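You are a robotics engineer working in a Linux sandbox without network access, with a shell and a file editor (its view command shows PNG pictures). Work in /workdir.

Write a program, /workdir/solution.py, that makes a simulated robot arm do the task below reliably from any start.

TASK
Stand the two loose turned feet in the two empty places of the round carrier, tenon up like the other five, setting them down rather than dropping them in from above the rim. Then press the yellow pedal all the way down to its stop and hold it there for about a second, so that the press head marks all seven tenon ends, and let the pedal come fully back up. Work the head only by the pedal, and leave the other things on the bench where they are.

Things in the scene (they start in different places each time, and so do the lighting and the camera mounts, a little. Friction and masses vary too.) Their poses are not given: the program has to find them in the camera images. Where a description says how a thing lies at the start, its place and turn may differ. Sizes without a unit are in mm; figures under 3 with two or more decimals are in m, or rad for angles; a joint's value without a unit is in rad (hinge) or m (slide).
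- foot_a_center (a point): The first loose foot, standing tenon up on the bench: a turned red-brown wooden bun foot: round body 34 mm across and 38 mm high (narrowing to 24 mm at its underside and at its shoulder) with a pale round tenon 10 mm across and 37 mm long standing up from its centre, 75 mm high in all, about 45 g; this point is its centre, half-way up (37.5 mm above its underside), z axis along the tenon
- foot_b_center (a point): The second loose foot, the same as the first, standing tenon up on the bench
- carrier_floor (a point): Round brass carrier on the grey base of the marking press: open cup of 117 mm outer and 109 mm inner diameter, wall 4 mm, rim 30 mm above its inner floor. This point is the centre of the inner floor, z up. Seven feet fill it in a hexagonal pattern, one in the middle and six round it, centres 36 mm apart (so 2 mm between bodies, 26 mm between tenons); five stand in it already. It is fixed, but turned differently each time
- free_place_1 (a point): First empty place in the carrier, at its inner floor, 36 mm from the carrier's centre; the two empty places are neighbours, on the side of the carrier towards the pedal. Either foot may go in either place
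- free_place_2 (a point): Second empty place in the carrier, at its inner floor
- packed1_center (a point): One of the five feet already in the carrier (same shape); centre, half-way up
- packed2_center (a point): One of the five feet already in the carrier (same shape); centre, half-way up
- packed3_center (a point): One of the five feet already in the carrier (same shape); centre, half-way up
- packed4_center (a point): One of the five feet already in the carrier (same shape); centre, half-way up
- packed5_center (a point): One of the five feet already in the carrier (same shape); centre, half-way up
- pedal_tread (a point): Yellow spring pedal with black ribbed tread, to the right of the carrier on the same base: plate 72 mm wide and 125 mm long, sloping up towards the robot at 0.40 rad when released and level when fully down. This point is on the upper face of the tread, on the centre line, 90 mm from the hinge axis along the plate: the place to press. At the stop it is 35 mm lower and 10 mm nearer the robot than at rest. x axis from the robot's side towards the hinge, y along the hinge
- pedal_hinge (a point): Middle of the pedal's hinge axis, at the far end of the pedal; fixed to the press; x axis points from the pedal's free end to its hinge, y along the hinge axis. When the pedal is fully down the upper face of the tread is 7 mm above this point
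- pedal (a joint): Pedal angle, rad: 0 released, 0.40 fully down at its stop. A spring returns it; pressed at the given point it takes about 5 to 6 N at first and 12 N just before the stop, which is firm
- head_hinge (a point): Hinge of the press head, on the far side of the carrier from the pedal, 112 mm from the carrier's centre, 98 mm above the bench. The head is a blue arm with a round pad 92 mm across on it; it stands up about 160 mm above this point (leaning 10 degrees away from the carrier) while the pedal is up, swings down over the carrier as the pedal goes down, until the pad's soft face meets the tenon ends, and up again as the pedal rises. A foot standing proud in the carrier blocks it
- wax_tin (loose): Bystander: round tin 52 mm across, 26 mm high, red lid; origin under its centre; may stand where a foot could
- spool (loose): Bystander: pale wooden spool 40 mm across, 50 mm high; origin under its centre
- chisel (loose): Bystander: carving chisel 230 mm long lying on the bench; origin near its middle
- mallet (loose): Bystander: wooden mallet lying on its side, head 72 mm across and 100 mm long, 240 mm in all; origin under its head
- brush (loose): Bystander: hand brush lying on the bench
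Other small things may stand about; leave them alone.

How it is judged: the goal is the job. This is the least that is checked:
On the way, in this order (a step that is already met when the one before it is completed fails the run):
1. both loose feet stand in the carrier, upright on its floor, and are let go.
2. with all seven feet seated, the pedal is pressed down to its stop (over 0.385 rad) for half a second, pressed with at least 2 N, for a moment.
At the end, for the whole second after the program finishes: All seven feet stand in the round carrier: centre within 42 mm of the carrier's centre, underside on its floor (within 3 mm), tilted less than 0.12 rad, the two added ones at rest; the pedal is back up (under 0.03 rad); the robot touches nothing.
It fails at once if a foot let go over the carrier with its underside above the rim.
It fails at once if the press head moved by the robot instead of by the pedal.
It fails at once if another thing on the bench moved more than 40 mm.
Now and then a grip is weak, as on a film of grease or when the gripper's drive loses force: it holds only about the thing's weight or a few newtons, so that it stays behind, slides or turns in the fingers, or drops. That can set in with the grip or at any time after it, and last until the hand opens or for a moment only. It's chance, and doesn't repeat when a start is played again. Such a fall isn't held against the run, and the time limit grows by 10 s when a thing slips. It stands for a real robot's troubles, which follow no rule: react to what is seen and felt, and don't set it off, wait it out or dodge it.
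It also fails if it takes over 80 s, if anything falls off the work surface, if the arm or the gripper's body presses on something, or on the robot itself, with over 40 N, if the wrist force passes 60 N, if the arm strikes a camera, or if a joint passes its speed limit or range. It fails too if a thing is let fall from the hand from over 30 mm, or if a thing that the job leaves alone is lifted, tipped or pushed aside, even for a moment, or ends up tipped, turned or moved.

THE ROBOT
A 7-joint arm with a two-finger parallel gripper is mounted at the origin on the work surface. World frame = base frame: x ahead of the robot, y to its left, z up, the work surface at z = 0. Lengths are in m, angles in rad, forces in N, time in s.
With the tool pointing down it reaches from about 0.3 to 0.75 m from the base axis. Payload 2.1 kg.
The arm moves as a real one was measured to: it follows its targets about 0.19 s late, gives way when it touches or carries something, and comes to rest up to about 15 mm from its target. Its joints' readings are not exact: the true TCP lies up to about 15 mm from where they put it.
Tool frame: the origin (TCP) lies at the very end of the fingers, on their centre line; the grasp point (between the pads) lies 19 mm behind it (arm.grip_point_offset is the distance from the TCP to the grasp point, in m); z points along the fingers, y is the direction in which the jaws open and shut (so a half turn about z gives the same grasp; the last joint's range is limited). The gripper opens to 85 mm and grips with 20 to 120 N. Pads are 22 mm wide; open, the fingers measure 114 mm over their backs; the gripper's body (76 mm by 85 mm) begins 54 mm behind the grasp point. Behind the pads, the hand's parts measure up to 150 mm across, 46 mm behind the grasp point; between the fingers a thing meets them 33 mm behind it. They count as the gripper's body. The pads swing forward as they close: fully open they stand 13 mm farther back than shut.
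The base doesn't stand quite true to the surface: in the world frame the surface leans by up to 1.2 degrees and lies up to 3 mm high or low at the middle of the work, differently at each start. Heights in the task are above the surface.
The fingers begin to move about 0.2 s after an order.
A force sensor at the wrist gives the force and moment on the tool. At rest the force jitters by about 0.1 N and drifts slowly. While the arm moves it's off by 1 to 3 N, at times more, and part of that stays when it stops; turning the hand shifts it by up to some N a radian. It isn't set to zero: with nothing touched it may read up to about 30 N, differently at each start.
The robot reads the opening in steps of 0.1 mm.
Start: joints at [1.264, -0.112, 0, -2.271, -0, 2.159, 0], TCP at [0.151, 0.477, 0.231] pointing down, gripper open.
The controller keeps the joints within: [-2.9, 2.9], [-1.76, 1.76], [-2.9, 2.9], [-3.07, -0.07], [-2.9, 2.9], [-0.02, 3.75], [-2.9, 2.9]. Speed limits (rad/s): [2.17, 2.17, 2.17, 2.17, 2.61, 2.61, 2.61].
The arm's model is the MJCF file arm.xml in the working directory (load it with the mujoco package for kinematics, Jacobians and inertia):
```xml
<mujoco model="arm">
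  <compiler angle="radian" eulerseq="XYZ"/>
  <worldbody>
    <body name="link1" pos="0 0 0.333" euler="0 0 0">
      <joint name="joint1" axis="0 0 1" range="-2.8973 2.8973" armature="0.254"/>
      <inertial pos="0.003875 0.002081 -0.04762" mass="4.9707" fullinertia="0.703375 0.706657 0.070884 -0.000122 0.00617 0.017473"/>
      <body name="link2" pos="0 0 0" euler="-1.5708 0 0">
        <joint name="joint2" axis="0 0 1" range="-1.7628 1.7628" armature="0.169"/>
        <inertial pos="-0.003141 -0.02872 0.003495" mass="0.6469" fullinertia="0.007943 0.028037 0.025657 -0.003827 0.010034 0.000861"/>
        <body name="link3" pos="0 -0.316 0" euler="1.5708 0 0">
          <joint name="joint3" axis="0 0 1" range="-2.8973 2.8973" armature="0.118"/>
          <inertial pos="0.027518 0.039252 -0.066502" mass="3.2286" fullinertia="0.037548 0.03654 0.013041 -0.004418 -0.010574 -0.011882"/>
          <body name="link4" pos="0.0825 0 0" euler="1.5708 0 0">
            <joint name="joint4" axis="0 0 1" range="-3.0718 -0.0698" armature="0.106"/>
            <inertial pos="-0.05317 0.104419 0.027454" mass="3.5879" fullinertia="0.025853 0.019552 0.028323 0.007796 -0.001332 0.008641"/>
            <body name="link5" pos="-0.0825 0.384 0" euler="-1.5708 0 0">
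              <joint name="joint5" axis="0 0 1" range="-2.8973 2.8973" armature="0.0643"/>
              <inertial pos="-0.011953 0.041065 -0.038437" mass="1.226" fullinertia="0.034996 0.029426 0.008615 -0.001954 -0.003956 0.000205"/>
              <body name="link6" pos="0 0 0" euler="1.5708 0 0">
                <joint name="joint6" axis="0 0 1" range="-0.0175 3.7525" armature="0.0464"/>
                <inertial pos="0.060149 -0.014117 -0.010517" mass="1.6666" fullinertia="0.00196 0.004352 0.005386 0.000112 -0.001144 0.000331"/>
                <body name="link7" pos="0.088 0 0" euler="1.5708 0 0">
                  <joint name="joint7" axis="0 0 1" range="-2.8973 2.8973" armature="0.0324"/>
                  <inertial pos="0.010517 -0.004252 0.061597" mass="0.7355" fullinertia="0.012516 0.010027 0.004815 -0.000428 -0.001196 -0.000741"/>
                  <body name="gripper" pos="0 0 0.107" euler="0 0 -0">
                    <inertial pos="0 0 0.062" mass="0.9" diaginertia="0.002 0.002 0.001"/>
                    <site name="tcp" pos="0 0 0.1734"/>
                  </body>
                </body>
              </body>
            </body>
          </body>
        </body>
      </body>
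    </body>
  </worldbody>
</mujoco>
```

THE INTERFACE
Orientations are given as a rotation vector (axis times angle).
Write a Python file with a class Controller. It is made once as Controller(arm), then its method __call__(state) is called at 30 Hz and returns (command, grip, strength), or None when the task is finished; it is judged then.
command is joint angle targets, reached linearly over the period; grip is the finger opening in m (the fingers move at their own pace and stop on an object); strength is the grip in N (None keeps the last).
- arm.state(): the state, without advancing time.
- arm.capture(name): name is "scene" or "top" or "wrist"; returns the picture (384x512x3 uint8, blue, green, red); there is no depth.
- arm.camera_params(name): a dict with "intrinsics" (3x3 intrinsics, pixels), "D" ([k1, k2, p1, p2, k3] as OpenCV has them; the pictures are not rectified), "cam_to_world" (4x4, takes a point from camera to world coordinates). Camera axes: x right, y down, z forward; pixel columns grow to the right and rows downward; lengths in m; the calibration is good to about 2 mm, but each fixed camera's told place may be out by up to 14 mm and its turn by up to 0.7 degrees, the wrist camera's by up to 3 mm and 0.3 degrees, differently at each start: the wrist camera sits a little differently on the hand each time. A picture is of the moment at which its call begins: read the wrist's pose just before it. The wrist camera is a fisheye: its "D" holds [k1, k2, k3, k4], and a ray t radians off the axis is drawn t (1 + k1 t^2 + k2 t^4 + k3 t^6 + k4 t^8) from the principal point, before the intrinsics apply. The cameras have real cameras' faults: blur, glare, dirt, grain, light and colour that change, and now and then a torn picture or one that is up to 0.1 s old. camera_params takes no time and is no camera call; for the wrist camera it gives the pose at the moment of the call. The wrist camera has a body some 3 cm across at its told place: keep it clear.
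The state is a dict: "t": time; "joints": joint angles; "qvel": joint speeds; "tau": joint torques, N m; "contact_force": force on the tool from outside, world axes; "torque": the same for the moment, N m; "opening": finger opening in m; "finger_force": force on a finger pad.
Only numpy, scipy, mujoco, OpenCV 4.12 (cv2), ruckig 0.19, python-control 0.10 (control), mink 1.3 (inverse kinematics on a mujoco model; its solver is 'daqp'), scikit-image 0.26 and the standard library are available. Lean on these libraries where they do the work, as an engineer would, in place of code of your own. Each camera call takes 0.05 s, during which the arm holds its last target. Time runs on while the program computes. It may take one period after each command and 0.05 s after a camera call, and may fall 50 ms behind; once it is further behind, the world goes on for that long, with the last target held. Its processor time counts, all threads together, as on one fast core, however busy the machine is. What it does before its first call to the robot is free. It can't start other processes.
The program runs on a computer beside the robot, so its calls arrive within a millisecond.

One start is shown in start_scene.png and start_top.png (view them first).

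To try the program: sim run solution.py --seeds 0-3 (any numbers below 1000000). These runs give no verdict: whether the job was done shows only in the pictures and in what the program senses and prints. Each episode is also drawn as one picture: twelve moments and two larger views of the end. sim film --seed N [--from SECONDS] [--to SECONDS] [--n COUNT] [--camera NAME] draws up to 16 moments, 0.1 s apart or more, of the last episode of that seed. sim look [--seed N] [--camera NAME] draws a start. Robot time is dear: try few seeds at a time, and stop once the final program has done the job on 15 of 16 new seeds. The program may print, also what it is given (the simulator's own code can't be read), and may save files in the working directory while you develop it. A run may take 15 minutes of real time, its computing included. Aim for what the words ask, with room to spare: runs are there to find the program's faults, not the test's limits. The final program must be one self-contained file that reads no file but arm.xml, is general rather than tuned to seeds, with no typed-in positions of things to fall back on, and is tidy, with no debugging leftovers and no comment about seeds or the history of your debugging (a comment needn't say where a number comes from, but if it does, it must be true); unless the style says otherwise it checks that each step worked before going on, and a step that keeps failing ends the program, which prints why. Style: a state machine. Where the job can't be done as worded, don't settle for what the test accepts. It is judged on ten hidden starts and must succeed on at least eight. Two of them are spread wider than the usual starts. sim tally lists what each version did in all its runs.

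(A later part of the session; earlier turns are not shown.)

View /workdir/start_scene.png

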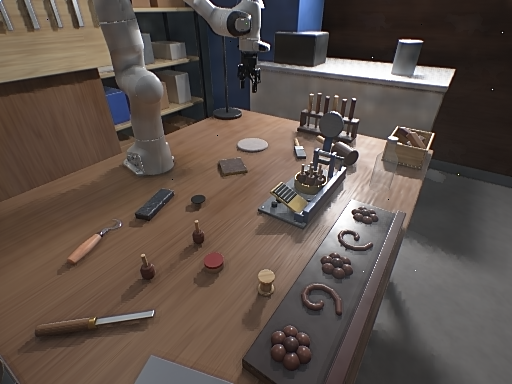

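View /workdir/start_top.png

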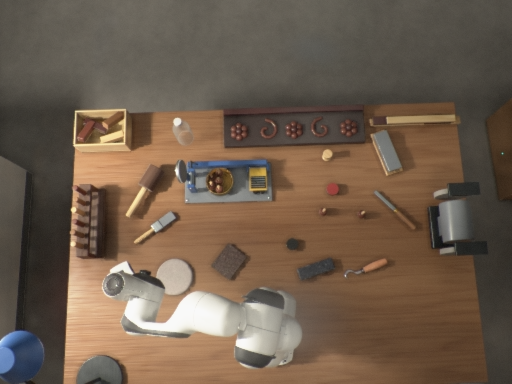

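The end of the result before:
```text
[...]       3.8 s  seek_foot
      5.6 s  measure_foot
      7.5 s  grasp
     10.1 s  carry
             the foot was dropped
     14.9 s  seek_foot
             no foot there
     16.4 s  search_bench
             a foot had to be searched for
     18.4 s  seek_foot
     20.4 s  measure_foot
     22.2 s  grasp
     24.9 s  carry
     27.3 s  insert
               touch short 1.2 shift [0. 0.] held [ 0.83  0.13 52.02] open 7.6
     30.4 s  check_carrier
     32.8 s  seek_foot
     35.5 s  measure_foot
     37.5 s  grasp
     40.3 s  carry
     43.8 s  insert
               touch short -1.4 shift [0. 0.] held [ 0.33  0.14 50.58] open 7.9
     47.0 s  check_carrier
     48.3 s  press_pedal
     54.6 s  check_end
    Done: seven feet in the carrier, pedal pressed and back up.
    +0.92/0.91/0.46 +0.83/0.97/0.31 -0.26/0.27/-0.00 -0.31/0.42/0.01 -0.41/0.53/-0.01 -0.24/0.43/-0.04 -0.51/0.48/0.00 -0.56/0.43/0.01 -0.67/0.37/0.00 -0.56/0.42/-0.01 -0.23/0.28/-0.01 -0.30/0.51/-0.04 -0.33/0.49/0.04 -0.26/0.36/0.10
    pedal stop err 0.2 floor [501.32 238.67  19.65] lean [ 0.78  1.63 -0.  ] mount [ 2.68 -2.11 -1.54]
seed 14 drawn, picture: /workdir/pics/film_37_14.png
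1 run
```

```bash
cd /workdir && wc solution.py && sed -n 1,520p solution.py
```

```bash
cd /workdir && sed -n 521,1000p solution.py
```

```bash
cd /workdir && sed -n '1001,$p' solution.py; sim tally
```

```text
 1348  7458 63981 solution.py
"""Stands two loose feet in the carrier of a marking press, then works its pedal.

The fixed cameras give rough places. Everything that needs precision is measured by fitting the
outlines of known shapes to wrist pictures, and each contact is made by feel. Controller is a
state machine: each state is a generator that yields once per period and returns the next state.
"""
import copy
import itertools
from collections import Counter

import cv2
import mujoco
import numpy as np
from scipy.interpolate import BPoly
from scipy.spatial.transform import Rotation

cv2.setNumThreads(1)

DT = 1 / 30
MM = 1e-3
UP = np.array([0.0, 0.0, 1.0])

FOOT_HEIGHT = 75 * MM
WAIST = 19 * MM  # height of the middle of a foot's body
PITCH = 36 * MM
FLOOR_HEIGHT = 20 * MM  # of the carrier's floor above the bench
HINGE = np.array([62, -166, 11.5]) * MM  # the pedal's hinge from the carrier's floor, press axes
PEDAL_TRAVEL = 0.40
TRAVEL_HEIGHT = 140 * MM  # of the TCP above the carrier's floor: a held foot clears the tenons
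MAX_PITCH = 1.2  # of the hand, when it stands a fallen foot up
JOINT_SPEED = np.array([1.4, 1.4, 1.4, 1.4, 1.7, 1.7, 1.8])

OPEN = 50 * MM
APPROACH = 34 * MM
RELEASE = 19 * MM  # wide enough to let go, narrow enough to clear the other tenons
EMPTY = 4 * MM  # a hand shut further than this holds no tenon
STRENGTH = 60.0
PEDAL_FORCE = 12.0  # just before the stop
STOP_FORCE = 23.0
HOLD_TIME = 1.1


class Servo:
    """Tracks a tool pose, offsetting the joint targets for the arm's lag and friction."""

    # The arm's own impedance law and dry friction, fitted to its logged torques.
    JOINT_K = np.array([36, 29, 52, 26, 35, 25, 10.0])
    JOINT_D = np.array([5.2, 6.5, 6.0, 6.0, 3.0, 2.4, 1.2])
    FLANGE_K = np.repeat([395.0, 15.0], 3)
    FLANGE_D = np.repeat([35.0, 2.0], 3)
    FRICTION = np.array([0.85, 1.1, 0.8, 0.77, 0.5, 0.72, 0.32])
    FRICTION_BIAS = np.array([0, -1.0, 0, 0.87, 0, 0.04, -0.08])
    DELAY_TICKS = 3
    POSITIONING = [0, 1, 3]
    DEADBAND = np.array([0.3, 0.3, 4, 0.4, 4, 3, 5]) * 1e-3
    FULL_PUSH = np.array([1.2, 1.2, 4, 1.6, 4, 4, 4]) * 1e-3  # error that calls for all of FRICTION

    def __init__(self):
        self.model = mujoco.MjModel.from_xml_path("arm.xml")
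        self.data = mujoco.MjData(self.model)
        self.limits = self.model.jnt_range + [0.03, -0.03]
        self.history = None
        self.integral = np.zeros(7)

    def forward(self, q):
        self.data.qpos[:] = q
        mujoco.mj_kinematics(self.model, self.data)
        mujoco.mj_comPos(self.model, self.data)
        return self.data.site_xpos[0].copy(), self.data.site_xmat[0].reshape(3, 3).copy()

    def inverse(self, pos, rot, q, steps=4):
        """Joint angles for a pose, with the elbow's swivel joint kept at zero."""
        q = q.copy()
        jac = np.zeros((7, 7))
        jac[6, 2] = 1
        for _ in range(steps):
            p, r = self.forward(q)
            mujoco.mj_jacSite(self.model, self.data, jac[:3], jac[3:6], 0)
            err = np.r_[pos - p, Rotation.from_matrix(rot @ r.T).as_rotvec(), -q[2]]
            step = np.linalg.solve(jac.T @ jac + 1e-4 * np.eye(7), jac.T @ err)
            q = np.clip(q + np.clip(step, -0.3, 0.3), *self.limits.T)
        return q

    def command(self, state, pos, rot, load):
        """Joint targets for this period; load is the downward force the tool is to exert."""
        q, qvel = state["joints"], state["qvel"]
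        if self.history is None:
            self.history = [q.copy()] * (self.DELAY_TICKS + 2)
        self.history = [self.inverse(pos, rot, self.history[0])] + self.history[:-1]
        ref = self.history
        vel = (ref[0] - ref[2]) / (2 * DT)
        acc = (ref[0] - 2 * ref[1] + ref[2]) / DT**2
        due = self.DELAY_TICKS + 1
        err = ref[due] - q + 0.08 * ((ref[due - 1] - ref[due]) / DT - qvel)

        self.forward(q)
        tcp_jac, jac = np.zeros((3, 7)), np.zeros((6, 7))
        mujoco.mj_jacSite(self.model, self.data, tcp_jac, None, 0)
        mujoco.mj_jacBody(self.model, self.data, jac[:3], jac[3:], self.model.nbody - 1)
        mujoco.mj_crb(self.model, self.data)
        inertial = np.zeros(7)
        mujoco.mj_mulM(self.model, self.data, inertial, np.clip(acc, -6, 6))
        stiffness = np.diag(self.JOINT_K) + jac.T * self.FLANGE_K @ jac
        damping = np.diag(self.JOINT_D) + jac.T * self.FLANGE_D @ jac

        # Three joints take up the position error that the sticking of the others leaves.
        err[self.POSITIONING] = np.linalg.solve(tcp_jac[:, self.POSITIONING], tcp_jac @ err)
        err -= np.clip(err, -self.DEADBAND, self.DEADBAND)
        gain = np.diag(stiffness)
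        self.integral += DT * 2.5 * gain * np.clip(err, -0.002, 0.002)
        self.integral = np.clip(self.integral, -0.6 * self.FRICTION, 0.6 * self.FRICTION)
        push = np.clip(vel / 0.01 + err / self.FULL_PUSH, -1, 1)
        torque = (inertial + damping @ vel + self.FRICTION_BIAS + 0.95 * self.FRICTION * push
                  + self.integral + 0.6 * stiffness @ np.clip(err, -0.01, 0.01) - load * tcp_jac[2])
        return np.clip(ref[1] + np.linalg.solve(stiffness, torque), *self.limits.T)


def turn(yaw):
    return Rotation.from_rotvec([0, 0, yaw]).as_matrix()


def lean(tilt):
    """Rotation that tips the z axis towards x and y by the two given angles."""
    return Rotation.from_rotvec([-tilt[1], tilt[0], 0]).as_matrix()


def lathe(profile, count=32):
    """Vertices of a solid of revolution given as (radius, height) pairs in mm."""
    angle = np.linspace(0, 2 * np.pi, count, endpoint=False)
    return MM * np.vstack([np.c_[r * np.cos(angle), r * np.sin(angle), np.full(count, h)]
                           for r, h in profile])


def box(xs, ys, zs):
    return MM * np.array(list(itertools.product(xs, ys, zs)), float)


BODY = lathe([(12, 0), (16.8, 11), (16.8, 27), (12, 38)])
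TENON = lathe([(5, 38), (5, 75)], 16)
SHOULDER = lathe([(12.5, 35)], 16)
CUP = lathe([(58.5, -3), (58.5, 30)], 64)
CUP_MOUTH = lathe([(54.5, 30)], 64)
PLATE = box((-125, -10), (-36, 36), (-3, 4))
TREAD = box((-118, -59), (-30.5, 30.5), [6])
# Corners of the hand behind its fingers, in the tool frame: linkage, body, wrist and camera.
HAND_CORNERS = np.vstack([box((-20, 20), (-60, 0, 60), [-65]),
                          box((-40, 0, 40), (-43, 0, 43), (-73, -120, -175)),
                          box((-65, 0, 65), (-65, 0, 65), (-230, -330)),
                          box((-92, -60), (-45, 5), [-125])])


class View:
    """A picture with its camera model and the filtered images that the fits use."""

    def __init__(self, image, params, fisheye):
        self.image = image
        self.fisheye = fisheye
        self.focal = np.diag(params["intrinsics"])[:2]
        self.centre = params["intrinsics"][:2, 2]
        self.k1 = params["D"][0]
        self.rot = params["cam_to_world"][:3, :3]
        self.pos = params["cam_to_world"][:3, 3]
        self.hidden = np.zeros(image.shape[:2], np.uint8)
        self.tool = None

        smooth = cv2.GaussianBlur(image.astype(np.float32), (0, 0), 0.9)
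        b, g, r = cv2.split(np.log(smooth + 12))
        self.light = (b + 2 * g + r) / 4
        self.red = r + b - 2 * g
        self.blue = b - (r + g) / 2
        grey = smooth.mean(2)
        shade = grey / (cv2.blur(grey, (21, 21)) + 12)
        self.colour = cv2.merge([0.65 * shade, 1.2 * (r - g), 0.7 * (g - b)])

    def hue_only(self):
        """The same view, blind to edges between light and dark."""
        view = copy.copy(self)
        view.colour = self.colour * np.float32([0, 1, 1])
        return view

    def flat(self, points):
        local = (points - self.pos) @ self.rot
        return local[..., :2] / np.maximum(local[..., 2:], 1e-3)

    def project(self, points):
        flat = self.flat(points)
        radius = np.linalg.norm(flat, axis=-1, keepdims=True) + 1e-9
        bent = np.arctan(radius) if self.fisheye else radius
        return flat * (bent * (1 + self.k1 * bent**2) / radius) * self.focal + self.centre

    def raised(self, point, rise):
        """The point on the same line of sight that is higher by rise."""
        ray = point - self.pos
        return point + ray * rise / ray[2]

    def paint(self, canvas, vertices, value):
        hull = cv2.convexHull(np.round(self.project(vertices)).astype(np.int32))
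        cv2.fillConvexPoly(canvas, hull, value)

    def hide(self, parts):
        for part in parts:
            self.paint(self.hidden, part, 1)

    @staticmethod
    def sample(image, pixels, outside=0, method=cv2.INTER_LINEAR):
        grid = np.asarray(pixels, np.float32)
        values = cv2.remap(image, grid.reshape(len(grid), -1, 2), None, method,
                           borderValue=(outside,) * 4)
        return values.reshape(grid.shape[:-1] + image.shape[2:])

    def sees(self, pixels):
        return self.sample(self.hidden, pixels, 1, cv2.INTER_NEAREST) == 0

    def redness(self, points):
        """Median redness of the points that can be seen."""
        pixels = self.project(points)
        values = self.sample(self.red, pixels)[self.sees(pixels)]
        return np.median(values) if len(values) else np.nan

    def outline(self, parts, spacing=3.0):
        """Visible outline samples of convex parts, which are listed from back to front.

        Returns a function that gives the samples' pixels for a moved copy of the parts, the
        outward normals in the picture and the part that each sample belongs to.
        """
        owner = np.zeros(self.hidden.shape, np.uint8)
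        first, second, share, labels, base = [], [], [], [], 0
        for label, part in enumerate(parts):
            self.paint(owner, part, label)
            flat = (self.flat(part) * self.focal).astype(np.float32)
            hull = cv2.convexHull(flat, returnPoints=False).ravel()
            hull = np.r_[hull, hull[0]]
            arc = np.r_[0, np.cumsum(np.linalg.norm(np.diff(flat[hull], axis=0), axis=1))]
            count = int(np.clip(arc[-1] / spacing, 12, 160))
            place = np.interp((np.arange(count) + 0.5) * arc[-1] / count, arc, range(len(arc)))
            edge = place.astype(int)
            first.append(base + hull[edge])
            second.append(base + hull[edge + 1])
            share.append(place - edge)
            labels.append(np.full(count, label))
            base += len(part)
        first, second, share, labels = map(np.concatenate, (first, second, share, labels))
        vertices = np.vstack(parts)
        points = vertices[first] + share[:, None] * (vertices[second] - vertices[first])
        pixels = self.project(points)
        tangent = self.project(points + 0.01 * (vertices[second] - vertices[first])) - pixels
        normals = tangent[:, ::-1] * [1, -1] / np.linalg.norm(tangent, axis=1, keepdims=True)
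        keep = self.sees(pixels + 3 * normals) & self.sees(pixels - 3 * normals)
        for side in (-1.5, 1.5):
            keep &= self.sample(owner, pixels + side * normals, 0, cv2.INTER_NEAREST) <= labels
        first, second, share = first[keep], second[keep], share[keep, None]

        def locate(shape):
            stacked = np.vstack(shape)
            return self.project(stacked[first] * (1 - share) + stacked[second] * share)

        return locate, normals[keep], labels[keep]

    def edge_strength(self, pixels, normals):
        """Change of colour across an outline, less the change along it."""
        def change(step):
            diff = self.sample(self.colour, pixels + step) - self.sample(self.colour, pixels - step)
            return np.sqrt((diff * diff).sum(-1))
        inside = self.sees(pixels + normals) & self.sees(pixels - normals)
        return inside * np.maximum(change(normals) - 0.7 * change(normals[..., ::-1] * [1, -1]), 0)


def saturate(strength):
    return strength / (strength + 0.08)


def best_shift(view, parts, reach, step):
    """Horizontal shift, within reach, that lays the outline on the most edges, and its score."""
    locate, normals, _ = view.outline(parts, 5.0)
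    if len(normals) < 10:
        return np.zeros(2), 0.0
    span = np.arange(-reach, reach + step / 2, step)
    shifts = np.array(list(itertools.product(span, span)))
    pixels = locate(parts)
    slopes = [(locate([p + axis * MM for p in parts]) - pixels) / MM for axis in np.eye(3)[:2]]
    moved = pixels + shifts[:, :1, None] * slopes[0] + shifts[:, 1:, None] * slopes[1]
    score = saturate(view.edge_strength(moved, normals)).mean(1)
    return shifts[score.argmax()], score.max()


def fit_outline(views, shape, start, spread, reaches=(6, 4, 2.5, 2)):
    """Fits the parameters of shape(x), a list of convex parts, to the edges in the views.

    Returns the parameters and, for each part, the share of its outline that lies on an edge.
    """
    x, spread = np.array(start, float), np.array(spread, float)
    prior = x.copy()
    for reach in reaches:
        parts = shape(x)
        nudged = [shape(x + 0.01 * step) for step in np.diag(spread)]
        offsets = np.arange(-1.5 * reach, 1.5 * reach + 0.1, 0.5)
        slopes, profiles, labels = [], [], []
        for view in views:
            locate, normals, label = view.outline(parts)
            if len(normals) == 0:
                continue
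            pixels = locate(parts)
            slopes.append(np.stack([((locate(n) - pixels) * normals).sum(1) / 0.01
                                    for n in nudged], 1))
            across = pixels[:, None] + offsets[:, None] * normals[:, None]
            profiles.append(view.edge_strength(across, normals[:, None]))
            labels.append(label)
        if not slopes:
            return x, np.zeros(len(parts))
        slope, profile, label = np.vstack(slopes), np.vstack(profiles), np.concatenate(labels)
        left, mid, right = profile[:, :-2], profile[:, 1:-1], profile[:, 2:]
        peak = saturate(mid) ** 2 * ((mid > left) & (mid >= right))
        where = offsets[1:-1] + 0.25 * (right - left) / np.maximum(2 * mid - left - right, 1e-6)
        step = np.zeros(len(x))
        for width in np.linspace(reach, 0.45 * reach, 6):
            miss = where - (slope @ step)[:, None]
            weight = peak * np.exp(-0.5 * (miss / width) ** 2)
            weight /= weight.sum(1, keepdims=True) + 0.1
            pull = slope.T @ (weight * np.where(peak > 0, where, 0)).sum(1)
            normal = slope.T * weight.sum(1) @ slope
            step = np.linalg.solve(normal + 3 * np.eye(len(x)), pull + 3 * (prior - x) / spread)
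        x += step * spread
    found = ((peak > 0.05) & (np.abs(miss) < 1.3)).any(1)
    counts = np.bincount(label, minlength=len(parts))
    return x, np.bincount(label, found, len(parts)) / np.maximum(counts, 6)


def fit_best(views, shape, starts, spread, reaches=(6, 4, 2.5, 2)):
    """The best supported of the fits from several starts."""
    fits = [fit_outline(views, shape, start, spread, reaches) for start in starts]
    return max(fits, key=lambda fit: fit[1].mean())


class Foot:
    """The pose of a foot: the middle of its body, and axes whose z runs along the tenon."""

    def __init__(self, waist, rot=np.eye(3)):
        self.waist = np.array(waist)
        self.rot = rot
        self.axis = rot[:, 2]
        self.base = self.waist - WAIST * self.axis
        self.upright = self.axis[2] > np.cos(0.15)

    def place(self, vertices):
        return self.base + vertices @ self.rot.T

    def seen_from(self, pos, rot):
        """The foot in the frame of a tool whose jaws have shut on it and so centred it."""
        return Foot(rot.T @ (self.waist - pos) * [1, 0, 1], rot.T @ self.rot)

    def levelled(self):
        """A fallen foot that slopes only as much as the fit may err is taken to lie level."""
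        if abs(self.axis[2]) > 0.3:
            return self
        return Foot(self.waist, turn(bearing(self.axis)) @ lean([np.pi / 2, 0]))

    def parts(self, swell=(0, 0)):
        """Body and tenon, each wider by the share given, as glare may make them look."""
        return [self.place(part * [1 + more, 1 + more, 1])
                for part, more in zip((BODY, TENON), swell)]

    def shifted(self, view, reach):
        """A score for the horizontal shift that best matches the view, and the shifted foot."""
        shift, score = best_shift(view, self.parts(), reach, max(0.001, reach / 8))
        return score, Foot(self.waist + np.r_[shift, 0], self.rot)

    def refined(self, views, height_spread=0.008, tilt_spread=None):
        """The foot fitted to the views, and the support for its body and its tenon."""
        def pose(x):
            return Foot(x[:3], self.rot @ lean(x[3:5]))

        tilt_spread = tilt_spread or (0.008 if self.upright else 0.12)
        starts = [np.r_[views[-1].raised(self.waist, rise), 0, 0, 0, 0]
                  for rise in (0, -height_spread, height_spread)]
        spread = [0.005, 0.005, height_spread, tilt_spread, tilt_spread, 0.04, 0.12]
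        x, support = fit_best(views, lambda x: pose(x).parts(x[5:]), starts, spread)
        return pose(x), support

    def is_real(self, view, support):
        """True if the outline lies on edges, and the body is redder than the tenon."""
        body = view.redness(self.place(np.vstack([SHOULDER, lathe([(11, 19)], 16)])))
        tenon = view.redness(self.place(lathe([(1.5, 60), (1.5, 66), (1.5, 72)], 4)))
        return support[0] > 0.5 and support[1] > 0.5 and body > tenon + 0.08

    @classmethod
    def recognise(cls, view, waist, slopes=(0.0,)):
        """The foot near a rough place, standing or at one of the slopes; None if there is none."""
        def judged(foot):
            foot, support = foot.refined([view])
            return (support.mean(), foot) if foot.is_real(view, support) else (0.0, None)

        found = [judged(cls(waist).shifted(view, 0.012)[1])]
        if found[0][0] < 0.85:
            fallen = [cls(waist, turn(heading) @ lean([np.pi / 2 - slope, 0])).shifted(view, 0.012)
                      for heading in np.arange(0, 2 * np.pi, 0.2) for slope in slopes]
            fallen.sort(key=lambda scored: -scored[0])
            found += [judged(foot) for _, foot in fallen[:3]]
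        return max(found, key=lambda scored: scored[0])[1]


def hand_parts(pos, rot, opening):
    """Convex parts that cover the fingers and their linkage as the wrist camera sees them."""
    half, tip = opening / MM / 2, -13 * (opening / 0.085) ** 2.5
    parts = [box((-20, 20), (-75, 75), (-76, -90))]
    for side in (-1, 1):
        parts.append(box((-12, 12), side * (half + np.array([-0.5, 16])), (tip + 1, tip - 40)))
        parts.append(np.vstack([box((-15, 15), side * (half + np.array([0, 24])), [tip - 34]),
                                box((-20, 20), side * np.array([4, 72]), [-80])]))
    return [pos + part @ rot.T for part in parts]


class BenchMap:
    """A grid over the robot's reach onto which pictures are laid as seen from above."""

    CELL = 0.004

    def __init__(self):
        x, y = np.meshgrid(np.arange(0, 0.95, self.CELL), np.arange(-0.8, 0.8, self.CELL),
                           indexing="ij")
        self.xy = np.stack([x, y], -1)
        self.radius = np.hypot(x, y)
        self.room = self.tops = None

    def pixels(self, view, height):
        return view.project(np.dstack([self.xy, np.full(self.radius.shape, height)]))

    def find_press(self, view):
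        """The carrier's centre and the press's yaw, from its blue, grey and yellow pattern."""
        seen = view.sample(view.blue, self.pixels(view, 0.03), float(np.median(view.blue)))
        seen = cv2.copyMakeBorder(seen, 60, 60, 60, 60, cv2.BORDER_REPLICATE)
        span = np.arange(-60, 61) * self.CELL / MM
        grid = np.stack(np.meshgrid(span, span, indexing="ij"), -1)
        best = (-1.0, None, None)
        for yaw in np.arange(-1.2, 1.21, 0.04):
            x, y = np.moveaxis(grid @ turn(yaw)[:2, :2], -1, 0)
            pattern = np.zeros(x.shape, np.float32)
            pattern[(abs(x - 5) < 92) & (abs(y + 35) < 185)] = 0.7
            pattern[(abs(x - 88) < 13) & (abs(y + 40) < 170)] = 1.3
            pattern[np.hypot(x, y) < 58] = -0.1
            pattern[(abs(x - 3) < 56) & (abs(y + 165) < 36)] = -0.3
            pattern[(abs(x + 14) < 27) & (abs(y + 165) < 30)] = 0.5
            match = cv2.matchTemplate(seen, pattern, cv2.TM_CCOEFF)
            match[(self.radius < 0.3) | (self.radius > 0.85)] = 0
            cell = np.unravel_index(match.argmax(), match.shape)
            if match[cell] > best[0]:
                best = (match[cell], self.xy[cell], yaw)
        return best[1:]

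    def lay(self, view, image, bench, blur=1.3):
        """The image on the grid, at the height of a foot's waist."""
        return cv2.GaussianBlur(view.sample(image, self.pixels(view, bench + WAIST)), (0, 0), blur)

    def ring(self, laid, radius):
        """For each cell, twelve values from a circle round it, in rising order."""
        angles = np.arange(12) * np.pi / 6
        shifts = np.round(radius / self.CELL * np.c_[np.cos(angles), np.sin(angles)]).astype(int)
        return np.sort([np.roll(laid, shift, (0, 1)) for shift in shifts], 0)

    def usable(self, view, bench):
        seen = view.sees(self.pixels(view, bench + WAIST)).astype(np.uint8)
        return (cv2.erode(seen, np.ones((7, 7))) > 0) & (self.radius > 0.25) & (self.radius < 0.8)

    def foot_likeness(self, view, bench):
        """How much each cell looks like a small spot, darker and redder than all round it."""
        dark, red = self.lay(view, -view.light, bench), self.lay(view, view.red, bench)
        score = np.minimum(dark - self.ring(dark, 0.032)[8], 2.5 * (red - self.ring(red, 0.036)[8]))
        return np.maximum(score, 0) * self.usable(view, bench)

    def not_loose_foot(self, view, bench):
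        """Cells by a red thing too wide to be a foot, or with little bare bench round them."""
        red, blue = self.lay(view, view.red, bench), self.lay(view, view.blue, bench)
        wide = self.ring(red, 0.018)[2] - self.ring(red, 0.04)[5] > 0.14
        wood = np.median(blue[(self.radius > 0.3) & (self.radius < 0.7)])
        crowded = self.ring(blue - wood, 0.04)[7] > 0.55 * abs(wood)
        return crowded | (cv2.dilate(wide.astype(np.uint8), np.ones((13, 13))) > 0)

    def red_spots(self, view, bench):
        """Foot-sized red spots in a wrist view, where a pale tenon may hide their middle."""
        red = self.lay(view, view.red, bench, 0.7)
        score = self.ring(red, 0.011)[2:].mean(0) - self.ring(red, 0.028)[7]
        return score * self.usable(view, bench)

    def chart_things(self, view):
        """Notes each cell's distance from the nearest thing, and a cautious height for things."""
        laid = self.lay(view, view.image, 0.0, 1.0)
        wood = cv2.medianBlur(laid, 75)
        b, g, r = cv2.split(np.log((laid + 12.0) / (wood + 12.0)))
        taken = ((abs(g) > 0.24) | (abs(r - g) > 0.08) | (abs(g - b) > 0.11)).astype(np.uint8)
        self.room = self.CELL * cv2.distanceTransform(1 - taken, cv2.DIST_L2, 5)
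        large = cv2.morphologyEx(taken, cv2.MORPH_OPEN, np.ones((20, 20)))
        self.tops = cv2.dilate(np.maximum(0.05 * taken, 0.2 * large), np.ones((11, 11)))

    def forget(self, xy):
        """Takes a foot that is being moved off the chart."""
        self.tops[np.linalg.norm(self.xy - xy, axis=2) < 0.05] = 0

    def cells(self, points):
        index = np.round((points[:, :2] - self.xy[0, 0]) / self.CELL).astype(int)
        return tuple(np.clip(index, 0, np.array(self.radius.shape) - 1).T)

    def peaks(self, score, count):
        top = (score == cv2.dilate(score, np.ones((13, 13)))) & (score > 0.02)
        order = np.argsort(-score[top])[:count]
        return list(self.xy[top][order])


class Carrier:
    """The carrier's pose and its feet. Place 0 is the middle; 1 and 2 are empty at first."""

    def __init__(self, floor):
        self.floor = np.array(floor)
        self.spin = 0.0
        self.tilt = np.zeros(2)
        self.offsets = np.zeros((7, 2))
        self.filled = [0, 3, 4, 5, 6]

    @staticmethod
    def pattern(spin):
        angle = spin + np.arange(6) * np.pi / 3
        return np.vstack([[0, 0], PITCH * np.c_[np.cos(angle), np.sin(angle)]])
```

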